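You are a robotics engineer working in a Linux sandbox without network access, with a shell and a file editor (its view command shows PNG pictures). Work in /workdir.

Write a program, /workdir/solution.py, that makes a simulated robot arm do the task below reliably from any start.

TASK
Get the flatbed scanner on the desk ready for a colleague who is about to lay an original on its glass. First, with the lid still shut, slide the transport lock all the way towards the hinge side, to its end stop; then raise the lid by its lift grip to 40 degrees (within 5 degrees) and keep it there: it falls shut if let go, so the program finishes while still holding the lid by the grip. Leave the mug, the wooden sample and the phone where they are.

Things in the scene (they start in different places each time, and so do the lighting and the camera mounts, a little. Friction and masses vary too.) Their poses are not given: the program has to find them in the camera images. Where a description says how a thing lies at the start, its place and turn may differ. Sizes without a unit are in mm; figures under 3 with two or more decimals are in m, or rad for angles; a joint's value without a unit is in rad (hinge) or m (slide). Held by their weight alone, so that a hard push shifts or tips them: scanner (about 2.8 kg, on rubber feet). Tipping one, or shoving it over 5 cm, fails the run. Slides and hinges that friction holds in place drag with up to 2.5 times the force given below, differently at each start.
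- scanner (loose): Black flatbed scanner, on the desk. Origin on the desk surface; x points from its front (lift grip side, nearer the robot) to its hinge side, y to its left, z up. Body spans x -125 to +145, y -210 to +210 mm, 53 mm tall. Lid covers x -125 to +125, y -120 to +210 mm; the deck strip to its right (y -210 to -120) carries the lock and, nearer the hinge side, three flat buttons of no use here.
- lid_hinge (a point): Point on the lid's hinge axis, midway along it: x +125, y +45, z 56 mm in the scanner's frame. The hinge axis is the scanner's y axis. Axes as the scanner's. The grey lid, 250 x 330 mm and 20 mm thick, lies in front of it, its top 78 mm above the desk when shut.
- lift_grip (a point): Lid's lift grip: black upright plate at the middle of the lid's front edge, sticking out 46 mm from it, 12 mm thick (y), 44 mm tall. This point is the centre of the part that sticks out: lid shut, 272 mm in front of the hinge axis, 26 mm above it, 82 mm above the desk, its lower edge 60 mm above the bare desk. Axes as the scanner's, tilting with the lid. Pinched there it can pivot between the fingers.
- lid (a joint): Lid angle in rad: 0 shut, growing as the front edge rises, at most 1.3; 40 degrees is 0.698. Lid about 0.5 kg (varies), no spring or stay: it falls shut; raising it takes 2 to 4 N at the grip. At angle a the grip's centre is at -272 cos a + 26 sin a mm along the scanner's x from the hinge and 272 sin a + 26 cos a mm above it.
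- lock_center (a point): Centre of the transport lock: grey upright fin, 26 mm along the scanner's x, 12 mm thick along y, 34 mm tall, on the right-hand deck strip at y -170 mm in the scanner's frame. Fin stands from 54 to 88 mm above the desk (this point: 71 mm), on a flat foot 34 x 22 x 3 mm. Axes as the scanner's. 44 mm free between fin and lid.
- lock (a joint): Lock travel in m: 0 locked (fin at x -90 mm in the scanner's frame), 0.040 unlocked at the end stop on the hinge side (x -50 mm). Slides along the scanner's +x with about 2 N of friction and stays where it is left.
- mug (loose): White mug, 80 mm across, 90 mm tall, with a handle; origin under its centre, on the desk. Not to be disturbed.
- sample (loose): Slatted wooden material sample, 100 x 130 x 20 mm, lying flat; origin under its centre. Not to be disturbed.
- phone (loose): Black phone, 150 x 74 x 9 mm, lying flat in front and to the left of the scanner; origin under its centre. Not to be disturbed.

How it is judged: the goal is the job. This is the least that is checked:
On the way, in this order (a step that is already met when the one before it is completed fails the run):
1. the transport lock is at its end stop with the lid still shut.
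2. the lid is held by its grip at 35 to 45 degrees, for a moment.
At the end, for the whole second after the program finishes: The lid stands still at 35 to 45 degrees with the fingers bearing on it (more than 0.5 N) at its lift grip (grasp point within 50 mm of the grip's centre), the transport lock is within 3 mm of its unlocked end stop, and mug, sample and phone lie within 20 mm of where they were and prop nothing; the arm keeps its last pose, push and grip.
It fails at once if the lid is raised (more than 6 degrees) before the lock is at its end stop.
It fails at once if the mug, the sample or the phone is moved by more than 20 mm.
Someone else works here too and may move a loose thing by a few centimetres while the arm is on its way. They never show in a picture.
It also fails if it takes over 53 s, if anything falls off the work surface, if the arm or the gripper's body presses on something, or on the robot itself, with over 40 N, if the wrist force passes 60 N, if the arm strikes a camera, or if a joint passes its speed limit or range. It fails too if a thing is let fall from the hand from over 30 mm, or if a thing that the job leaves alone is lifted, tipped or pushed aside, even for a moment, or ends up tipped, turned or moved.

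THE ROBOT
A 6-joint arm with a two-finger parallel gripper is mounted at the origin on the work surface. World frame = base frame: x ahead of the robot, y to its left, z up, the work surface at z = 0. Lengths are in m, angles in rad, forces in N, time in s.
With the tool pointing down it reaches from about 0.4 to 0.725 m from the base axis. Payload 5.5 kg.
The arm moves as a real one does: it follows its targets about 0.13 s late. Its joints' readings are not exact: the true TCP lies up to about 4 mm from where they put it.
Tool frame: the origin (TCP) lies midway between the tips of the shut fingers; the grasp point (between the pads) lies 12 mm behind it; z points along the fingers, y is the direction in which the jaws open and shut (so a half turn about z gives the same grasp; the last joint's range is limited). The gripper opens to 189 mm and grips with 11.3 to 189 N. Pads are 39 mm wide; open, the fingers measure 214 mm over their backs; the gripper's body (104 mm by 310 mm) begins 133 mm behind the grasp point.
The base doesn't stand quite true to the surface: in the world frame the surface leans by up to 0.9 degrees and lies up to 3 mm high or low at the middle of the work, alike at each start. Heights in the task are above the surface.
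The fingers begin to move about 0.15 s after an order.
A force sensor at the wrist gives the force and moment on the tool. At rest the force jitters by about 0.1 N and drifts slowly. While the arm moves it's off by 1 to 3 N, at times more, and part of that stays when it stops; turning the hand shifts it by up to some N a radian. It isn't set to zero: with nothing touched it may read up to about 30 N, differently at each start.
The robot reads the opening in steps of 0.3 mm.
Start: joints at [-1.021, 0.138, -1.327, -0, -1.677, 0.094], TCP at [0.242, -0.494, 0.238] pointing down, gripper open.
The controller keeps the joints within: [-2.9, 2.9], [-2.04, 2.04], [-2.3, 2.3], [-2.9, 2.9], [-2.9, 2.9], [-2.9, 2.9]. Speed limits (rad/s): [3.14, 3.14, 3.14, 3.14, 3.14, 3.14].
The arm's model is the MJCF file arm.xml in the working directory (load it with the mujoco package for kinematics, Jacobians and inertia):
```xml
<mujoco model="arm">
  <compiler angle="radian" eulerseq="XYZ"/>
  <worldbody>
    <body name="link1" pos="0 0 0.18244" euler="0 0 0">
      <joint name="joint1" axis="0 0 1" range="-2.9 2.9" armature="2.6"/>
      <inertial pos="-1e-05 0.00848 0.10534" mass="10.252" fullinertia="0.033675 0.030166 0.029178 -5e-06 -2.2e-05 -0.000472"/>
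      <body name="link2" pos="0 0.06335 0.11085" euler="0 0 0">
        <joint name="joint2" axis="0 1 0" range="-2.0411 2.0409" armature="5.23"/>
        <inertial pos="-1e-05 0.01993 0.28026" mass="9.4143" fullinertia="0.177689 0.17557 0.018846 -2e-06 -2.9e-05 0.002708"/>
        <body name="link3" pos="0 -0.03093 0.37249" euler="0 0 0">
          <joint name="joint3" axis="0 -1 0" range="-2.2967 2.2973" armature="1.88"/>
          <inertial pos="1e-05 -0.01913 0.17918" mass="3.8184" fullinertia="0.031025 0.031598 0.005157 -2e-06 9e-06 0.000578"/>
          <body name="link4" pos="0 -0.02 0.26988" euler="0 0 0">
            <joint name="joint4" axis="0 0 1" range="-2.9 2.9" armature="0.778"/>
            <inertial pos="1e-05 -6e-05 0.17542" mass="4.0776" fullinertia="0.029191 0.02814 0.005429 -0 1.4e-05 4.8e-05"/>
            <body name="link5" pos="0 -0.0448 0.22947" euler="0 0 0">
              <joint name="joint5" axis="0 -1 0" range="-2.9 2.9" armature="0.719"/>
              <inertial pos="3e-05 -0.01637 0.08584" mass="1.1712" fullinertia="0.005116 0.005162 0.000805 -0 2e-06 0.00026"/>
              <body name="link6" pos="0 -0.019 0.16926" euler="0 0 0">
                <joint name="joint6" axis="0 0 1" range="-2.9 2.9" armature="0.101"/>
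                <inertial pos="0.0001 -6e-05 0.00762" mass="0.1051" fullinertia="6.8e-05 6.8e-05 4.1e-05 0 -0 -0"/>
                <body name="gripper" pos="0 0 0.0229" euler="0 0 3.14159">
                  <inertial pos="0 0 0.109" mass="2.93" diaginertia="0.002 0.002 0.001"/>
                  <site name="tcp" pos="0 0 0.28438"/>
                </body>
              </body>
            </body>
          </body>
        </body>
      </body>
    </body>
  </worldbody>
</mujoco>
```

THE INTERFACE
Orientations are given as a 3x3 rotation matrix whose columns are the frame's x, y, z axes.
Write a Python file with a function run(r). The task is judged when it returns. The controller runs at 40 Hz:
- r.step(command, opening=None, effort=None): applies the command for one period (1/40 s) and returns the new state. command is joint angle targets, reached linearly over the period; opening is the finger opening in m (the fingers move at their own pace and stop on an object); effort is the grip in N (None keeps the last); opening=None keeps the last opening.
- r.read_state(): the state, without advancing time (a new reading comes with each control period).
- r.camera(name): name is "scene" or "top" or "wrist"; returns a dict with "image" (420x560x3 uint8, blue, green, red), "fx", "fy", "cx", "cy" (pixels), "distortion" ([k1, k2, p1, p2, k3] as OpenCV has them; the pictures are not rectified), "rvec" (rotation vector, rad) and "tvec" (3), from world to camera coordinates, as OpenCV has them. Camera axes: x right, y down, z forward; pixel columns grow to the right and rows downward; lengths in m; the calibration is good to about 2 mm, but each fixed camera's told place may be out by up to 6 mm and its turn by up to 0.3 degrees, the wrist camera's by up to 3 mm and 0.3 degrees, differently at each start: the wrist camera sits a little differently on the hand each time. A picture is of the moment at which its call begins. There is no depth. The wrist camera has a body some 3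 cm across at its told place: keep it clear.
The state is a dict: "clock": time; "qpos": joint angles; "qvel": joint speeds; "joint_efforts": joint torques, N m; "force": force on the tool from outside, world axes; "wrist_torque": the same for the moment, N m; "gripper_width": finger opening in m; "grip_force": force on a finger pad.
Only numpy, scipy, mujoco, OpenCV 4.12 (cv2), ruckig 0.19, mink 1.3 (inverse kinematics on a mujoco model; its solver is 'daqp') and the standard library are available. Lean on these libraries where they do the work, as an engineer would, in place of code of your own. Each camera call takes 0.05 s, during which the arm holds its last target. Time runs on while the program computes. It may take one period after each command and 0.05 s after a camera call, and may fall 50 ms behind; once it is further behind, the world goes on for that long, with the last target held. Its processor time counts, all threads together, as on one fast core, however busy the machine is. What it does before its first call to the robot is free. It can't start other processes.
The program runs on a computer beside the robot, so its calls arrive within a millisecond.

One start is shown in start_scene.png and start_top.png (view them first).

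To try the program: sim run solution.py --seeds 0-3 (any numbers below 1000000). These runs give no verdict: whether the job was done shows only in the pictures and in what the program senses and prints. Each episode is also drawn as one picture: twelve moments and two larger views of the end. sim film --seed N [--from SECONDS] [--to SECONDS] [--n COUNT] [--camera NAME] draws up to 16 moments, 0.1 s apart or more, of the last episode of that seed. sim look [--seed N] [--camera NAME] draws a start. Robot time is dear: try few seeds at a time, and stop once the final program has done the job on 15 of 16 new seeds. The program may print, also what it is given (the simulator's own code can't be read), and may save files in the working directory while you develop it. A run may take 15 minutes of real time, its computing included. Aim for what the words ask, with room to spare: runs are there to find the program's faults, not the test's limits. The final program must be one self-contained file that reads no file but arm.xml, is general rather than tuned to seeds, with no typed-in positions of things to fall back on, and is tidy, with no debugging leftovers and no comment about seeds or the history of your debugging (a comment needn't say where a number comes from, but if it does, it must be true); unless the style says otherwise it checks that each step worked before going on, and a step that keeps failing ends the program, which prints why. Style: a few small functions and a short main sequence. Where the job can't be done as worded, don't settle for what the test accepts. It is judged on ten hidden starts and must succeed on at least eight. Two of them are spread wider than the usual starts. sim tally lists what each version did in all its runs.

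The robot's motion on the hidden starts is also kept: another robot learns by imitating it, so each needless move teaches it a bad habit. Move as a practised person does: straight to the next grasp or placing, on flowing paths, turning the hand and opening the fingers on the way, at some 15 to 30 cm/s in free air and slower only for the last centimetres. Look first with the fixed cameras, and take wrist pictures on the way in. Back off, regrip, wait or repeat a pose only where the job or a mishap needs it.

View /workdir/start_scene.png

View /workdir/start_top.png

```bash
cd /workdir; ls -la; cat arm.xml | head -5; sim --help; which python python3; python3 -c "import cv2,mujoco,mink,ruckig;print('ok')"; nproc
```

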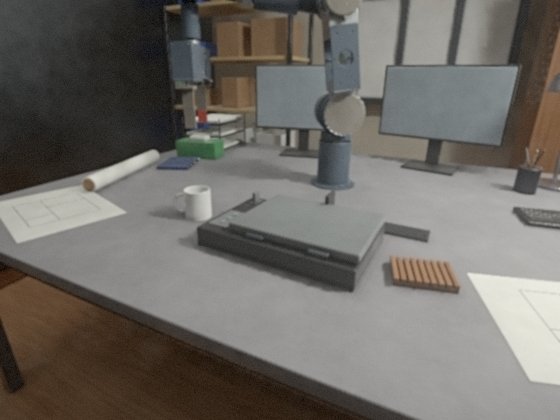

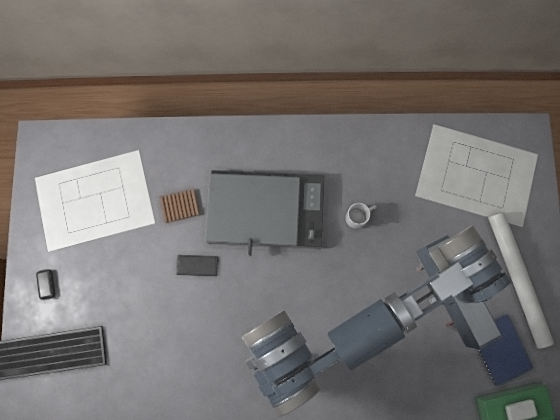

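```text
total 588
drwxr-xr-x  3 agent agent   4096 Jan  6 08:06 .
drwxr-xr-x 23 root  root    4096 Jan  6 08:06 ..
-rw-r--r--  1 agent agent   2090 Jan  1  1970 arm.xml
drwxr-xr-x  2 agent agent   4096 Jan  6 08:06 pics
-rw-r--r--  1 agent agent 300622 Jan  1  1970 start_scene.png
-rw-r--r--  1 agent agent 281253 Jan  1  1970 start_top.png
<mujoco model="arm">
  <compiler angle="radian" eulerseq="XYZ"/>
  <worldbody>
    <body name="link1" pos="0 0 0.18244" euler="0 0 0">
      <joint name="joint1" axis="0 0 1" range="-2.9 2.9" armature="2.6"/>
usage: sim [-h] {run,look,film,tally} ...

positional arguments:
  {run,look,film,tally}

options:
  -h, --help            show this help message and exit
/bin/python
/bin/python3
ok
4
```

```bash
cd /workdir; sim run --help; sim look --help; sim film --help; sim tally --help; ls pics; python3 -c "import matplotlib; print('mpl')"; python3 --version
```

```text
usage: sim run [-h] [--seeds SEEDS] [--film] program

positional arguments:
  program

options:
  -h, --help     show this help message and exit
  --seeds SEEDS
  --film
usage: sim look [-h] [--seed SEED] [--camera CAMERA]

options:
  -h, --help       show this help message and exit
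  --seed SEED
  --camera CAMERA
usage: sim film [-h] [--seed SEED] [--from START] [--to STOP] [--n N]
                [--camera CAMERA]

options:
  -h, --help       show this help message and exit
  --seed SEED
  --from START
  --to STOP
  --n N
  --camera CAMERA
usage: sim tally [-h] [program]

positional arguments:
  program

options:
  -h, --help  show this help message and exit
Python 3.13.15
Traceback (most recent call last):
  File "<string>", line 1, in <module>
    import matplotlib; print('mpl')
    ^^^^^^^^^^^^^^^^^
ModuleNotFoundError: No module named 'matplotlib'
```

```bash
cd /workdir; mkdir -p dev data; cat > dev/cap.py <<'E'
import pickle, time, os, numpy as np
def run(r):
    s=r.read_state()
    d={n:r.camera(n) for n in ("scene","top","wrist")}
    d['state']=s
    k=len([f for f in os.listdir('data') if f.startswith('cap')])
    pickle.dump(d,open(f'data/cap{k}_{os.getpid()}.pkl','wb'))
    print(s)
    for n in ("scene","top","wrist"): print(n,{a:b for a,b in d[n].items() if a!='image'})
E
sim run dev/cap.py --seeds 0-1; ls data pics
```

```text
seed 0: ran (1.45 s)
  peaks (forces smoothed over 0.04 s; joint_speed as a share of its limit): {'wrist_N': 0.03, 'joint_speed': 0.0}
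  printed:
    {'clock': 0.0, 'qpos': array([-1.02140468e+00,  1.37975230e-01, -1.32780173e+00,  1.09850857e-04,
           -1.67669977e+00,  9.35896911e-02]), 'qvel': array([ 0.00033077, -0.00022542, -0.00038271, -0.00045002, -0.00119674,
           -0.0002395 ]), 'joint_efforts': array([ 5.73025551e-02, -7.00582192e+01,  4.42466545e+01, -3.27909274e+00,
           -2.92211650e-03,  2.25028803e-03]), 'force': array([  4.14069253,   7.81172568, -13.0752829 ]), 'wrist_torque': array([ 0.24202414, -0.01813568,  0.0670463 ]), 'grip_force': 0.0, 'gripper_width': 0.188484}
    scene {'fx': 332.3531009683955, 'fy': 332.3531009683955, 'cx': 277.2204344288144, 'cy': 201.38628041767132, 'distortion': array([-0.02487121,  0.        ,  0.        ,  0.        ,  0.        ]), 'rvec': array([ 1.1686035 ,  1.89587263, -1.22864473]), 'tvec': array([ 0.23267987, -0.12188231,  1.40090095])}
    top {'fx': 544.413667363883, 'fy': 544.413667363883, 'cx': 281.58141408362246, 'cy': 215.7893645009442, 'distortion': array([-0.08530626,  0.        ,  0.        ,  0.        ,  0.        ]), 'rvec': array([ 2.11397993, -2.13030393,  0.19453222]), 'tvec': array([-0.01161396,  0.54502907,  1.90830245])}
    wrist {'fx': 344.5757582500374, 'fy': 344.5757582500374, 'cx': 282.2489944654599, 'cy': 207.4435696221502, 'distortion': array([-0.08553876,  0.        ,  0.        ,  0.        ,  0.        ]), 'rvec': array([-0.6927839 ,  2.9826515 ,  0.38146733]), 'tvec': array([-0.0063045 ,  0.49900337,  0.62814922])}
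seed 1: ran (1.45 s)
  peaks (forces smoothed over 0.04 s; joint_speed as a share of its limit): {'wrist_N': 0.03, 'joint_speed': 0.0}
  printed:
    {'clock': 0.0, 'qpos': array([-1.02139988e+00,  1.37979628e-01, -1.32780842e+00,  1.05073811e-04,
           -1.67669842e+00,  9.36023852e-02]), 'qvel': array([-9.47270144e-05,  7.45283096e-05, -2.91952902e-04, -2.19542303e-04,
           -1.27055601e-05,  2.97380470e-04]), 'joint_efforts': array([ 5.85267327e-02, -7.00656218e+01,  4.42494485e+01, -3.27825438e+00,
            3.31602031e-03,  5.24918845e-03]), 'force': array([ 1.12276981, -7.55173071, -3.37446032]), 'wrist_torque': array([0.0275879 , 0.01074649, 0.00310695]), 'grip_force': 0.0, 'gripper_width': 0.188484}
    scene {'fx': 332.3531009683955, 'fy': 332.3531009683955, 'cx': 277.2204344288144, 'cy': 201.38628041767132, 'distortion': array([-0.02487121,  0.        ,  0.        ,  0.        ,  0.        ]), 'rvec': array([ 1.18148952,  1.84689027, -1.23196501]), 'tvec': array([ 0.20883879, -0.12076454,  1.38992946])}
    top {'fx': 544.413667363883, 'fy': 544.413667363883, 'cx': 281.58141408362246, 'cy': 215.7893645009442, 'distortion': array([-0.08530626,  0.        ,  0.        ,  0.        ,  0.        ]), 'rvec': array([ 2.09510636, -2.1393191 ,  0.19318634]), 'tvec': array([0.01399029, 0.54028691, 1.92990347])}
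    wrist {'fx': 344.5757582500374, 'fy': 344.5757582500374, 'cx': 282.2489944654599, 'cy': 207.4435696221502, 'distortion': array([-0.08553876,  0.        ,  0.        ,  0.        ,  0.        ]), 'rvec': array([-0.6927839 ,  2.9826515 ,  0.38146733]), 'tvec': array([-0.00630517,  0.49900434,  0.62814513])}
2 run
data:
cap0_923.pkl
cap1_922.pkl

pics:
```

```bash
cd /workdir; sed -i 's/^    print(s)//; s/^    for n in .*print.*//' dev/cap.py; sim run dev/cap.py --seeds 2-11 | grep -c ran; ls data pics; cat > dev/mont.py <<'E'
import pickle,glob,cv2,numpy as np
fs=sorted(glob.glob('data/cap*.pkl'))
D=[pickle.load(open(f,'rb')) for f in fs]
for n in ('top','scene'):
    ims=[d[n]['image'] for d in D]
    cv2.imwrite(f'pics/m_{n}.png',np.vstack([np.hstack(ims[i:i+3]) for i in range(0,12,3)]))
cv2.imwrite('pics/w.png',D[0]['wrist']['image'])
for n in ('top','scene','wrist'):
    c=D[0][n];R=cv2.Rodrigues(c['rvec'])[0];print(n,-R.T@c['tvec'],R)
E
python3 dev/mont.py
```

```text
10
data:
cap0_923.pkl
cap10_2276.pkl
cap11_2279.pkl
cap1_922.pkl
cap2_1212.pkl
cap3_1214.pkl
cap4_1213.pkl
cap5_1215.pkl
cap6_1747.pkl
cap7_1744.pkl
cap8_1750.pkl
cap9_1753.pkl

pics:
top [ 0.16460891 -0.01073676  1.99735367] [[-0.01985215 -0.99974521 -0.01074245]
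 [-0.98164764  0.02152883 -0.18948463]
 [ 0.18966762  0.00678362 -0.98182492]]
scene [1.30405276 0.35173027 0.40722699] [[-0.41048645  0.91175681  0.01415609]
 [ 0.33716096  0.16618241 -0.92666385]
 [-0.84724457 -0.37561008 -0.37562443]]
wrist [ 0.27605392 -0.57840248  0.48255175] [[-0.89770629 -0.44059188 -0.00148985]
 [-0.42678509  0.86872504  0.25133899]
 [-0.10944365  0.22626444 -0.96789797]]
```

View /workdir/pics/m_top.png

View /workdir/pics/m_scene.png

View /workdir/pics/w.png

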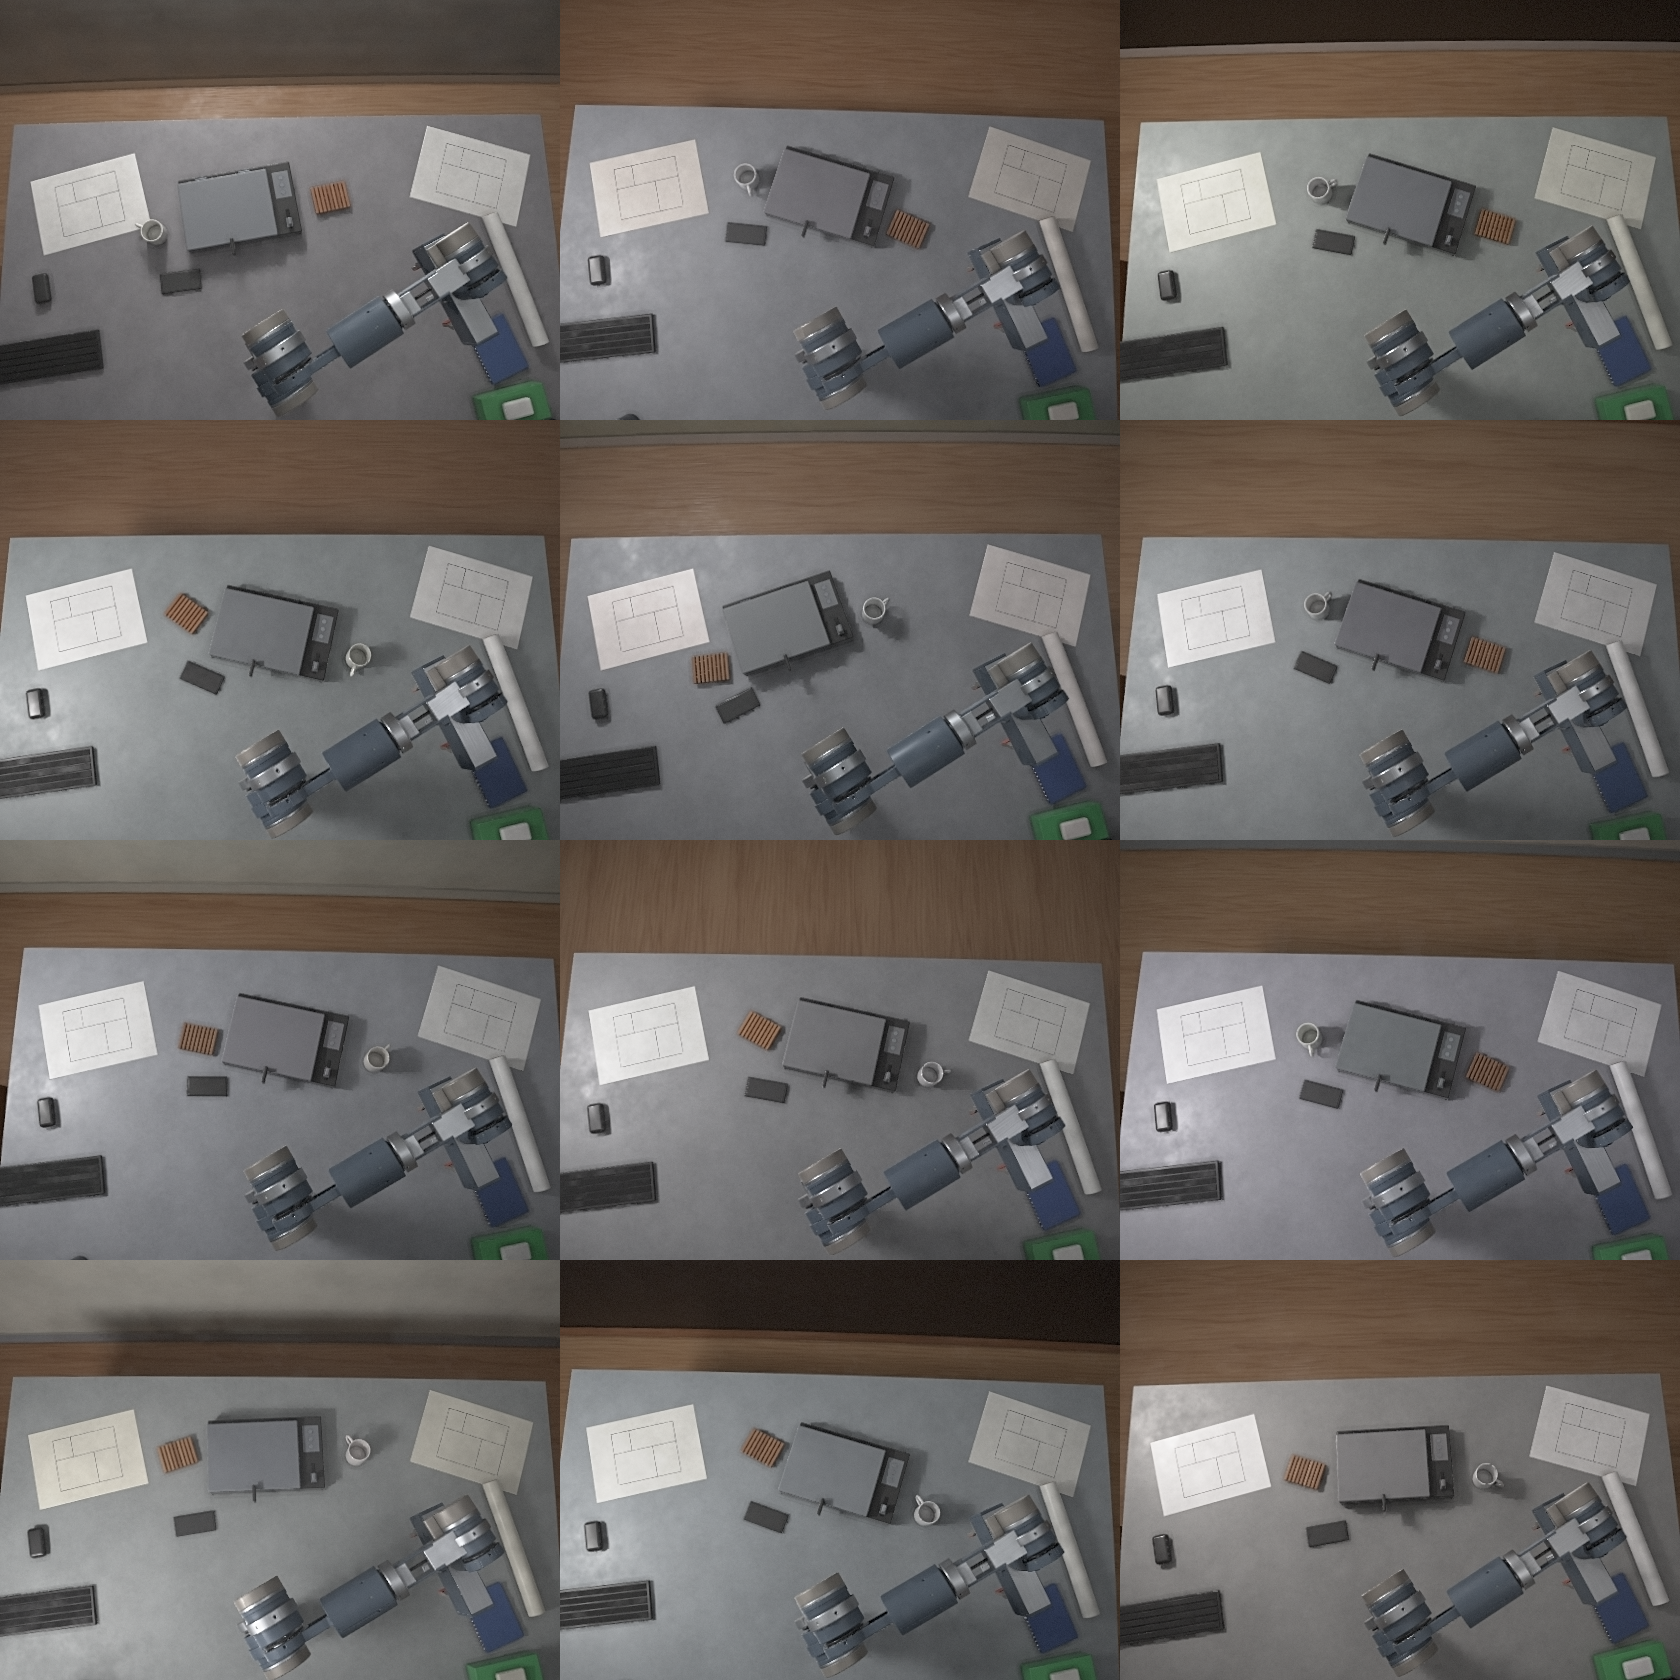

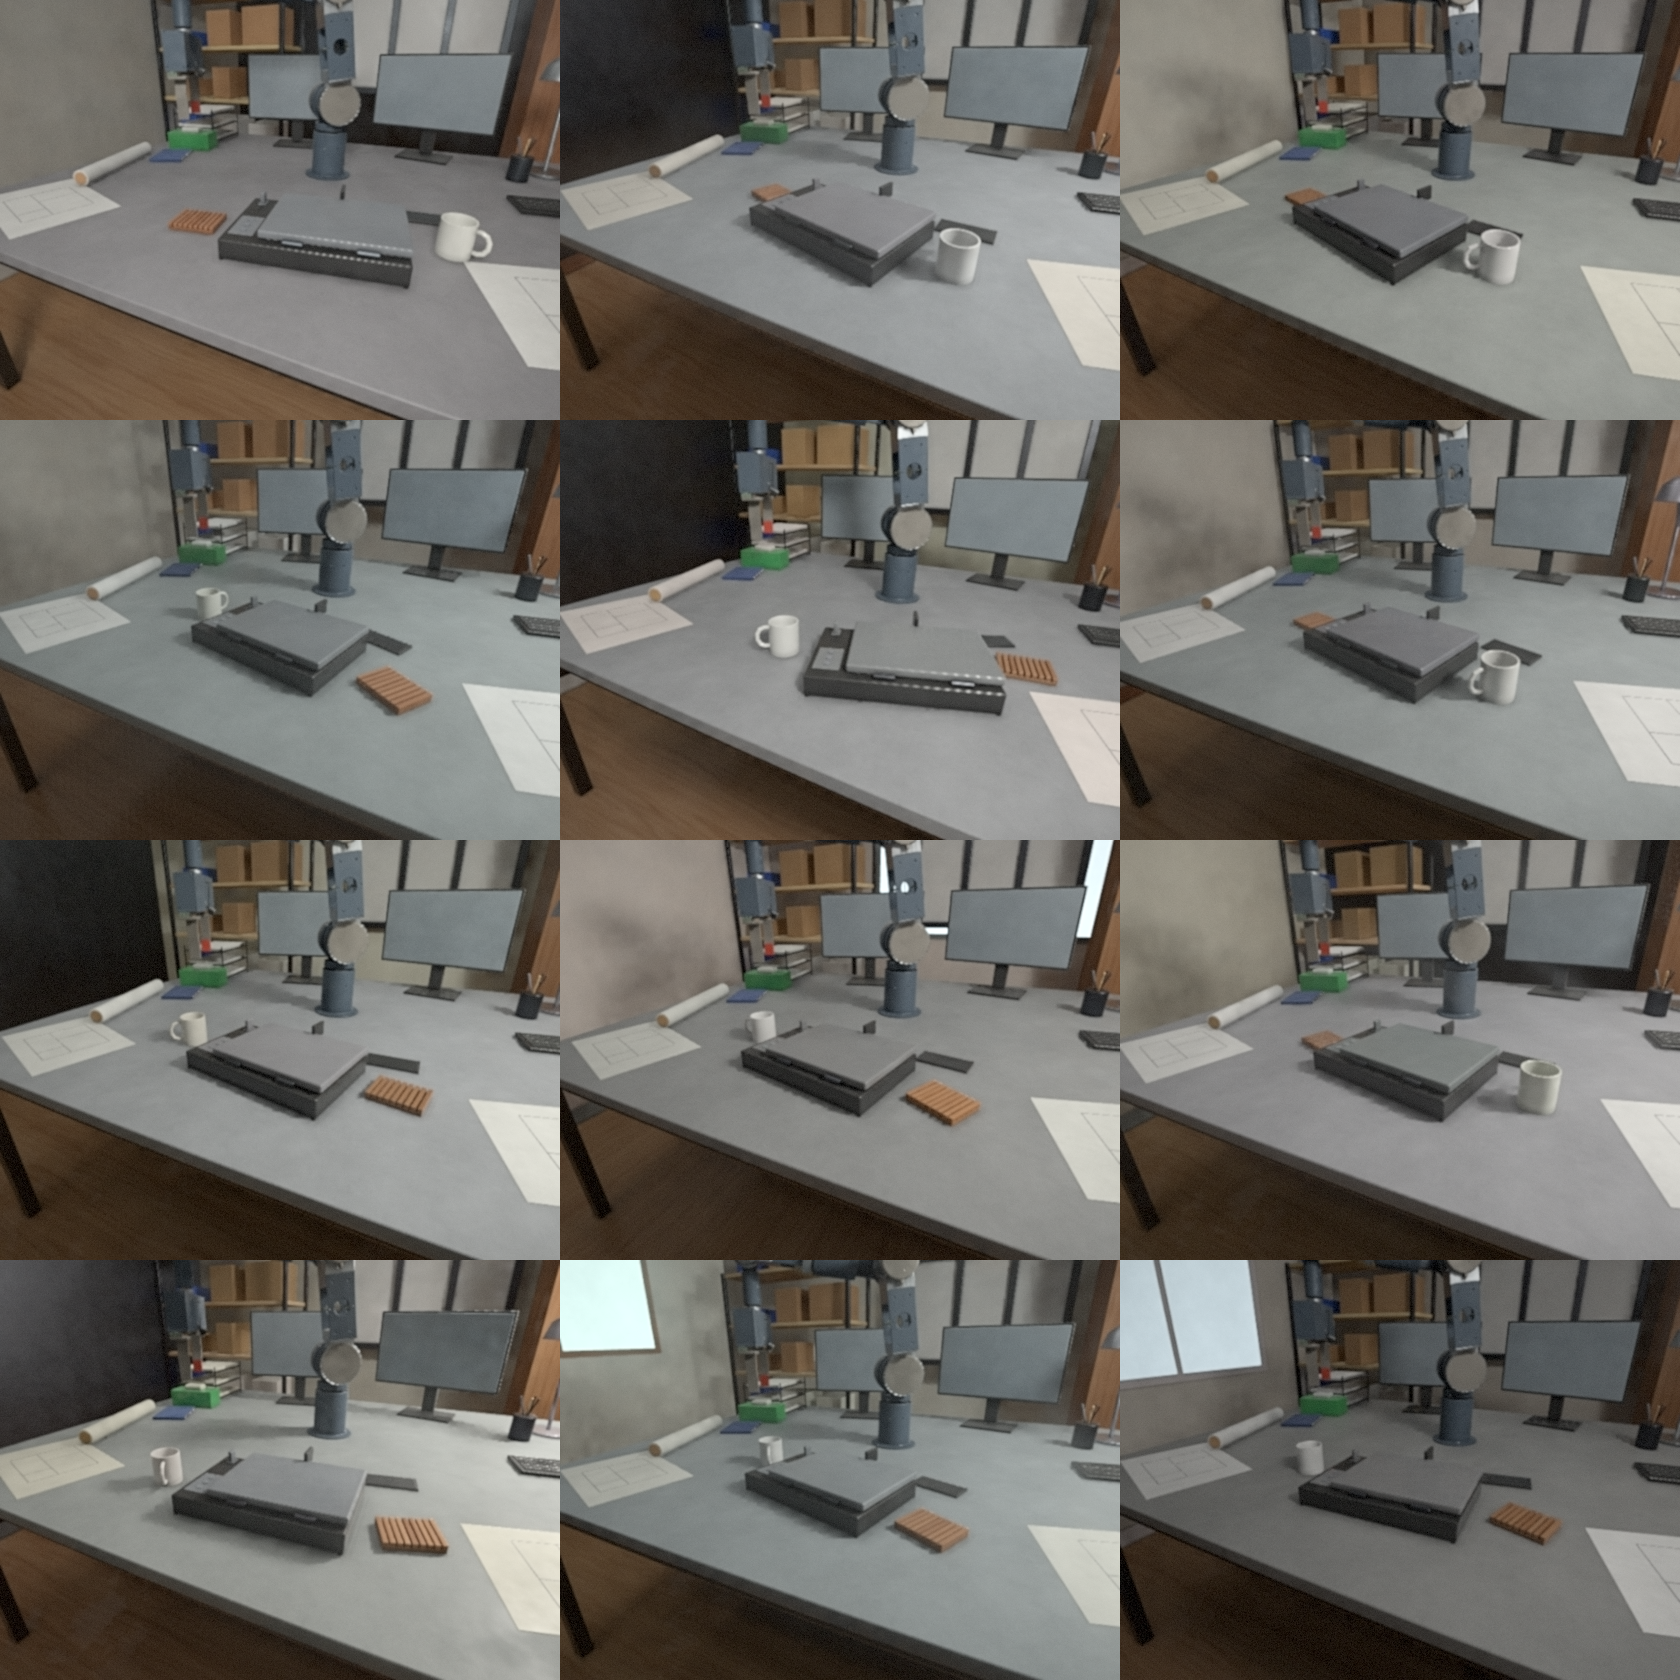

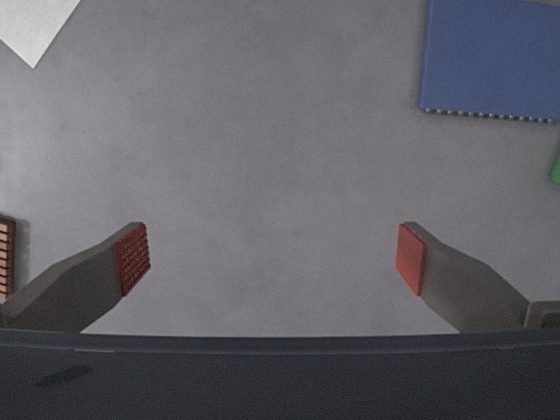

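```bash
cd /workdir; cat > dev/zoom.py <<'E'
import pickle,glob,cv2,numpy as np
fs=sorted(glob.glob('data/cap*.pkl'))
D=[pickle.load(open(f,'rb')) for f in fs]
rows=[]
for i in (0,3,11):
    a=cv2.resize(D[i]['top']['image'][140:280,170:370],None,fx=4,fy=4,interpolation=cv2.INTER_CUBIC)
    b=cv2.resize(D[i]['scene']['image'][160:300,170:430],None,fx=4,fy=4,interpolation=cv2.INTER_CUBIC)
    rows.append(np.hstack([a,b]))
cv2.imwrite('pics/z.png',np.clip(np.vstack(rows)*1.5,0,255).astype(np.uint8))
cv2.imwrite('pics/w.png',np.vstack([np.hstack([cv2.resize(D[i]['wrist']['image'][200:340,60:500],None,fx=2,fy=2) for i in (j,j+1)]) for j in (0,2,4,6)]))
E
python3 dev/zoom.py
```

View /workdir/pics/z.png

View /workdir/pics/w.png

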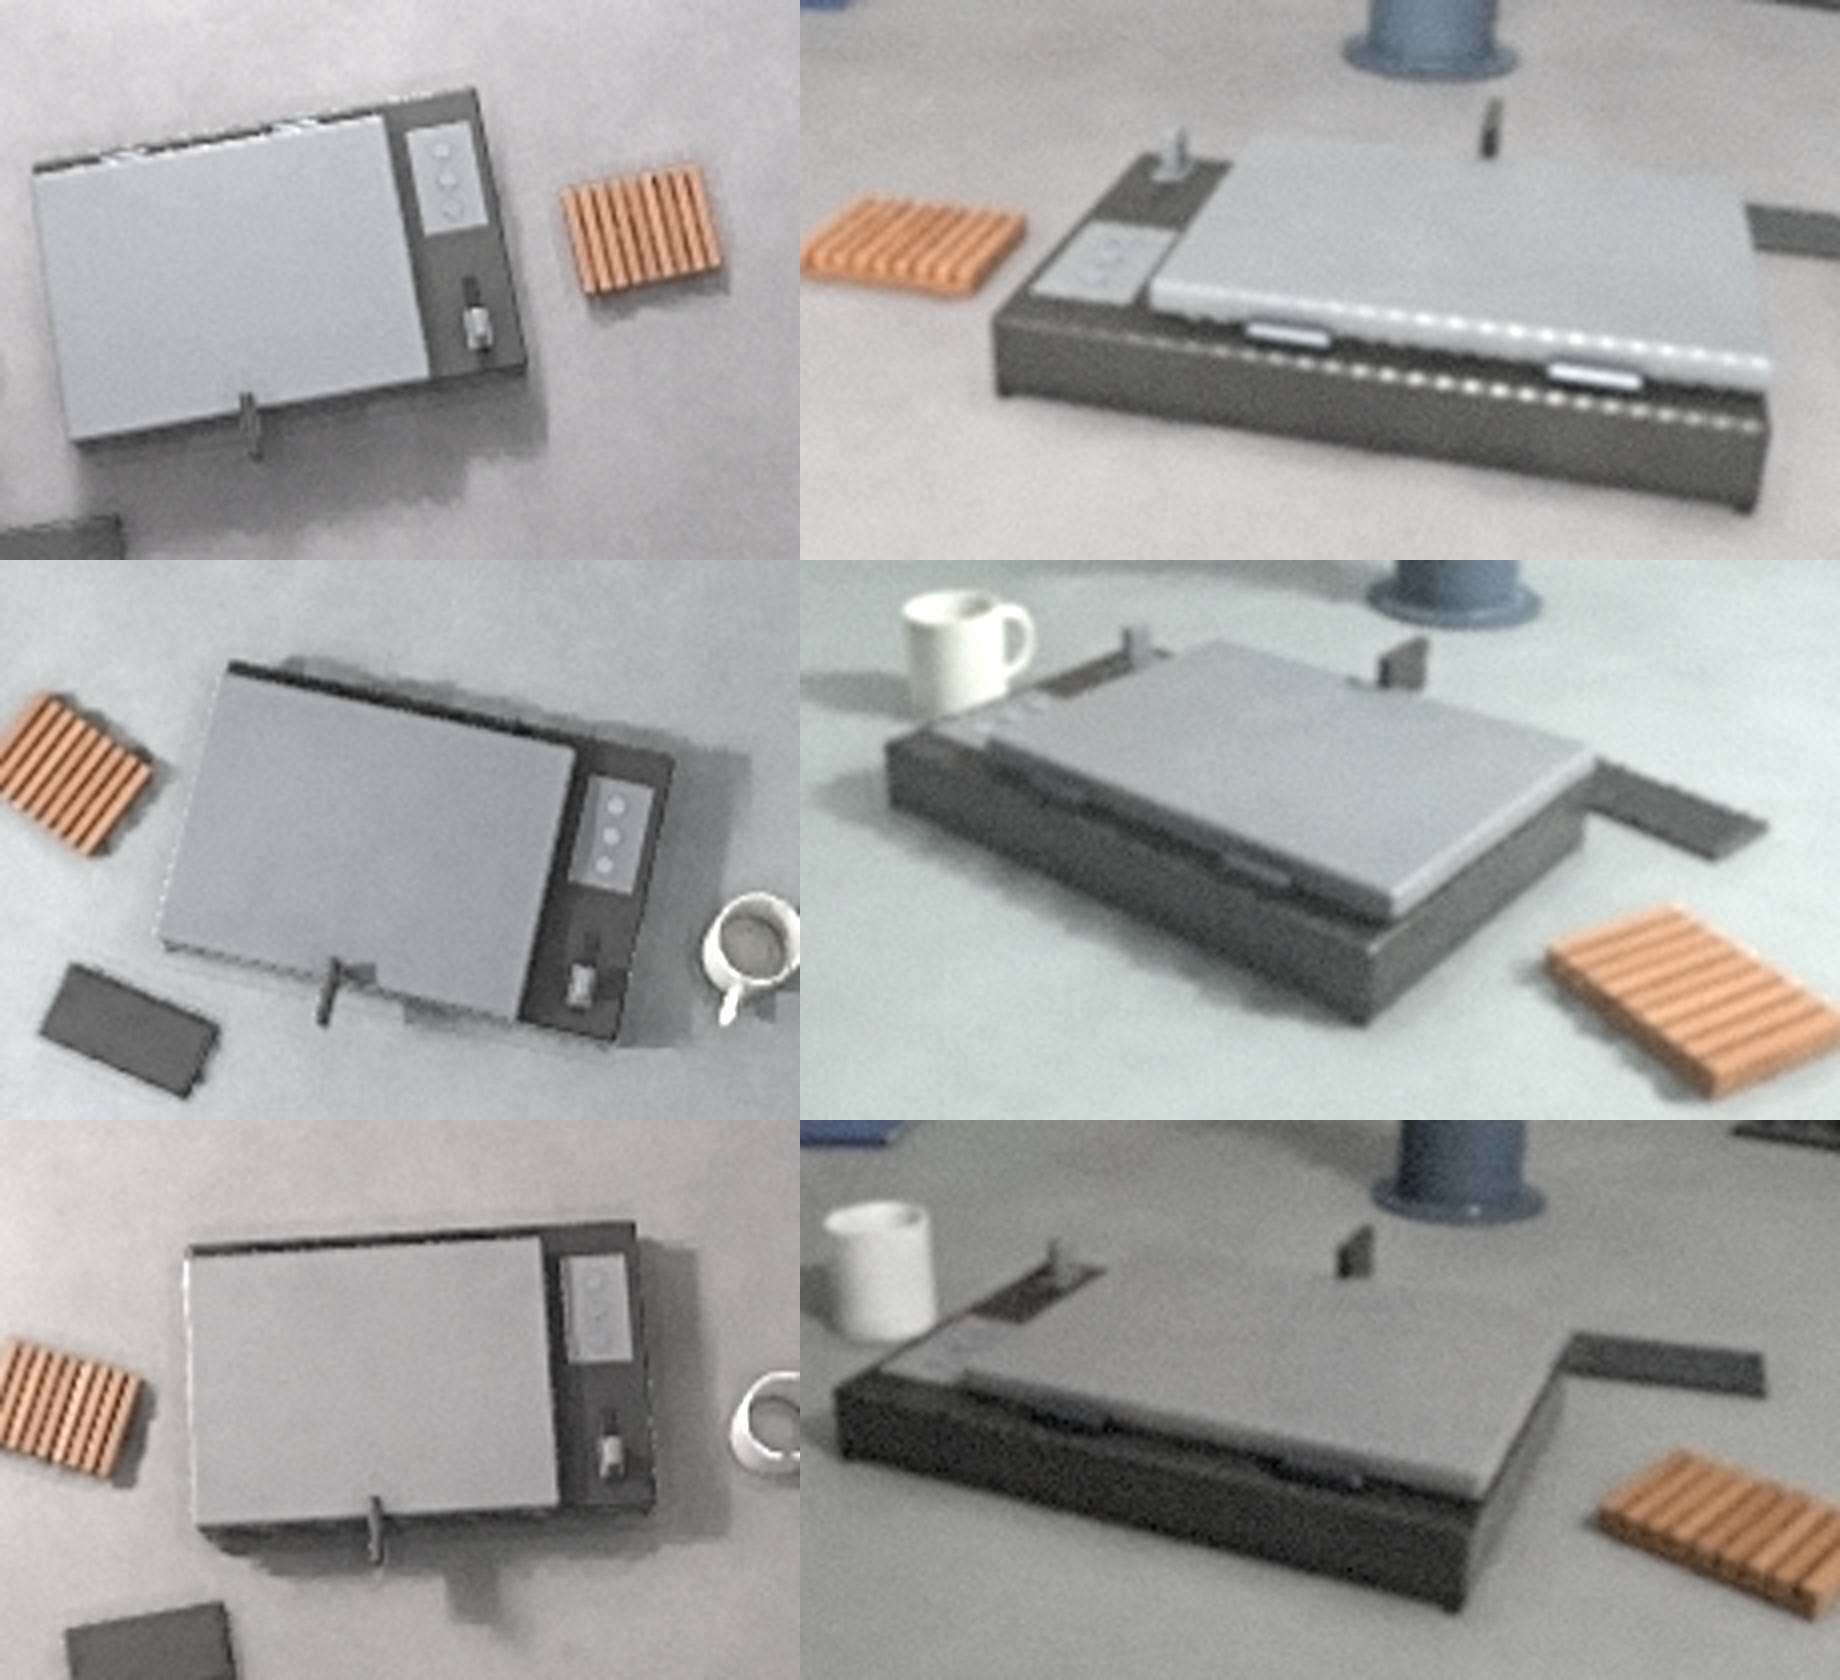

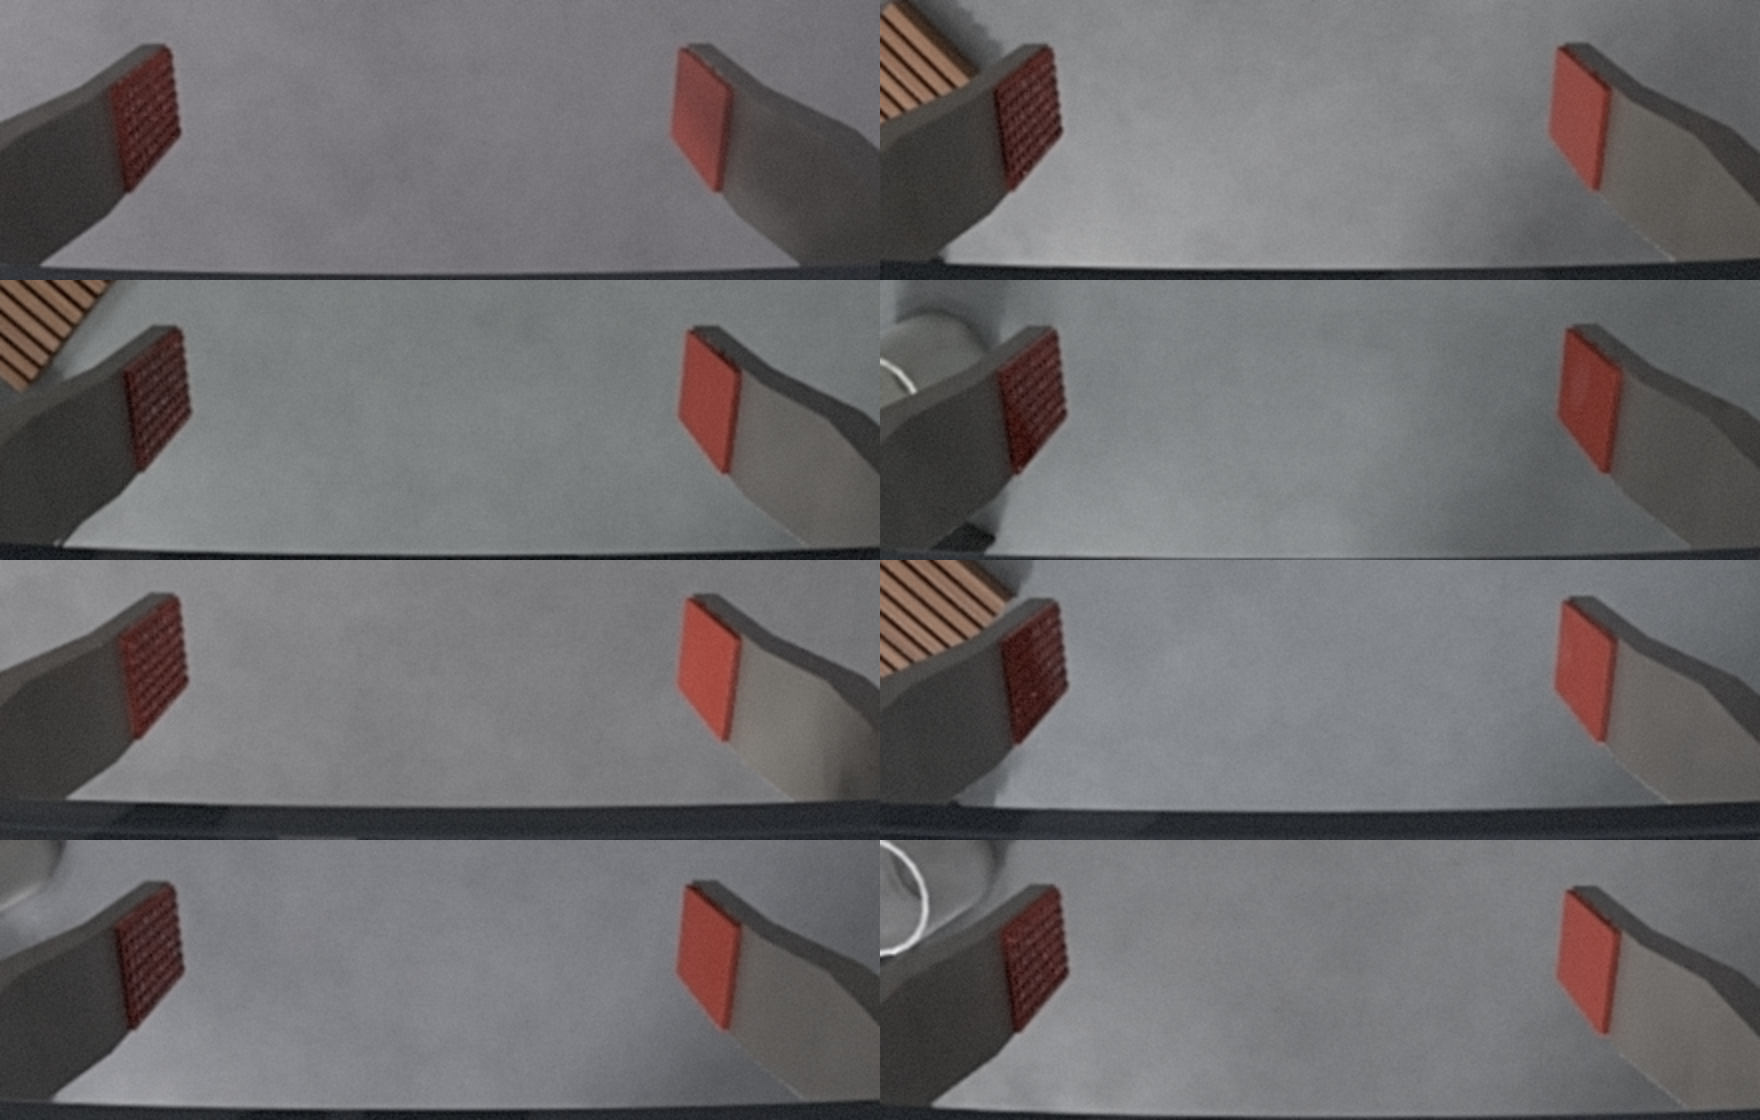

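```bash
cd /workdir; cat > dev/coarse.py <<'E'
import pickle,glob,cv2,numpy as np,time,mujoco
def project(cam,P):
    R=cv2.Rodrigues(cam['rvec'])[0]; c=P@R.T+cam['tvec']; xy=c[...,:2]/c[...,2:]
    r2=(xy**2).sum(-1,keepdims=True); k=cam['distortion']
    return xy*(1+r2*(k[0]+r2*(k[1]+r2*k[4])))*[cam['fx'],cam['fy']]+[cam['cx'],cam['cy']]
def rot(a): return np.array([[np.cos(a),-np.sin(a),0],[np.sin(a),np.cos(a),0],[0,0,1]])
def ortho(cam,pose,z,xs,ys):
    X,Y=np.meshgrid(xs,ys,indexing='ij'); P=np.stack([X,Y,X*0+z],-1)@rot(pose[2]).T+[pose[0],pose[1],0]
    uv=project(cam,P).astype(np.float32)
    return cv2.remap(cam['image'],uv[...,0],uv[...,1],cv2.INTER_LINEAR,borderMode=cv2.BORDER_REPLICATE)
def coarse(cam):
    s=.005
    xs=np.arange(.15,1.1,s);ys=np.arange(-.65,.65,s)
    g=np.log(ortho(cam,(0,0,0),.06,xs,ys).mean(2).astype(np.float32)+5)
    u=np.arange(-.28,.2801,s);X,Y=np.meshgrid(u,u,indexing='ij')
    best=[]
    for a in np.radians(np.arange(-60,61,3)):
        x=X*np.cos(a)+Y*np.sin(a);y=-X*np.sin(a)+Y*np.cos(a)
        box=lambda x0,x1,y0,y1:(x>x0)&(x<x1)&(y>y0)&(y<y1)
        m=box(-.14,.16,-.225,.225)
        dark=box(-.125,.145,-.21,.21)&~box(-.125,.13,-.12,.21)&~box(.015,.115,-.195,-.135)|box(-.17,-.115,.039,.051)
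        T=np.where(m,dark[m].mean()-dark,0).astype(np.float32)
        c=cv2.matchTemplate(g,T,cv2.TM_CCORR)/np.abs(T).sum()*2
        i,j=np.unravel_index(c.argmax(),c.shape)
        best.append((c[i,j],xs[i]+.28,ys[j]+.28,a))
    return max(best)
if __name__=='__main__':
    D=[pickle.load(open(f,'rb')) for f in sorted(glob.glob('data/cap*.pkl'))]
    ims=[]
    for d in D:
        t=time.process_time();b=coarse(d['top']);print(np.round(b,3),time.process_time()-t)
        ims.append(ortho(d['top'],b[1:],.054,np.arange(.2,-.2,-.001),np.arange(.25,-.25,-.001)))
    cv2.imwrite('pics/z.png',np.vstack([np.hstack(ims[i:i+3]) for i in range(0,12,3)]))
    m=mujoco.MjModel.from_xml_path('arm.xml');dd=mujoco.MjData(m);dd.qpos[:]=D[0]['state']['qpos'];mujoco.mj_forward(m,dd)
    Rt=dd.site_xmat[0].reshape(3,3);p=dd.site_xpos[0];print(p,Rt)
    c=D[0]['wrist'];R=cv2.Rodrigues(c['rvec'])[0];print(Rt.T@(-R.T@c['tvec']-p),Rt.T@R.T)
E
python3 dev/coarse.py
```

View /workdir/pics/z.png

```text
[0.396 0.57  0.155 0.157] 0.4182323990000001
[ 0.602  0.59   0.03  -0.262] 0.4169049789999999
[ 0.675  0.575 -0.025 -0.314] 0.42378583599999997
[ 0.675  0.55   0.015 -0.262] 0.4145293080000001
[0.537 0.58  0.18  0.314] 0.4202677859999997
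[ 0.656  0.56   0.01  -0.314] 0.4339965579999996
[ 0.732  0.575 -0.005 -0.209] 0.405609256
[ 0.703  0.585 -0.03  -0.209] 0.41106952500000027
[ 0.665  0.56   0.015 -0.262] 0.41120463899999926
[0.561 0.62  0.04  0.052] 0.4200509239999999
[ 0.763  0.545 -0.03  -0.262] 0.4120432360000006
[0.674 0.595 0.02  0.   ] 0.4096379569999993
[ 0.24206464 -0.49365398  0.23803291] [[ 4.40187596e-01 -8.97905751e-01 -3.77615645e-04]
 [-8.97905380e-01 -4.40187758e-01  8.16838756e-04]
 [-8.99666001e-04 -2.04991690e-05 -9.99999595e-01]]
[ 0.09083781  0.00678107 -0.2446008 ] [[ 4.51985063e-04 -9.68124512e-01 -2.50469012e-01]
 [ 9.99998819e-01  8.05503835e-04 -1.30891832e-03]
 [ 1.46894966e-03 -2.50468124e-01  9.68123732e-01]]
```

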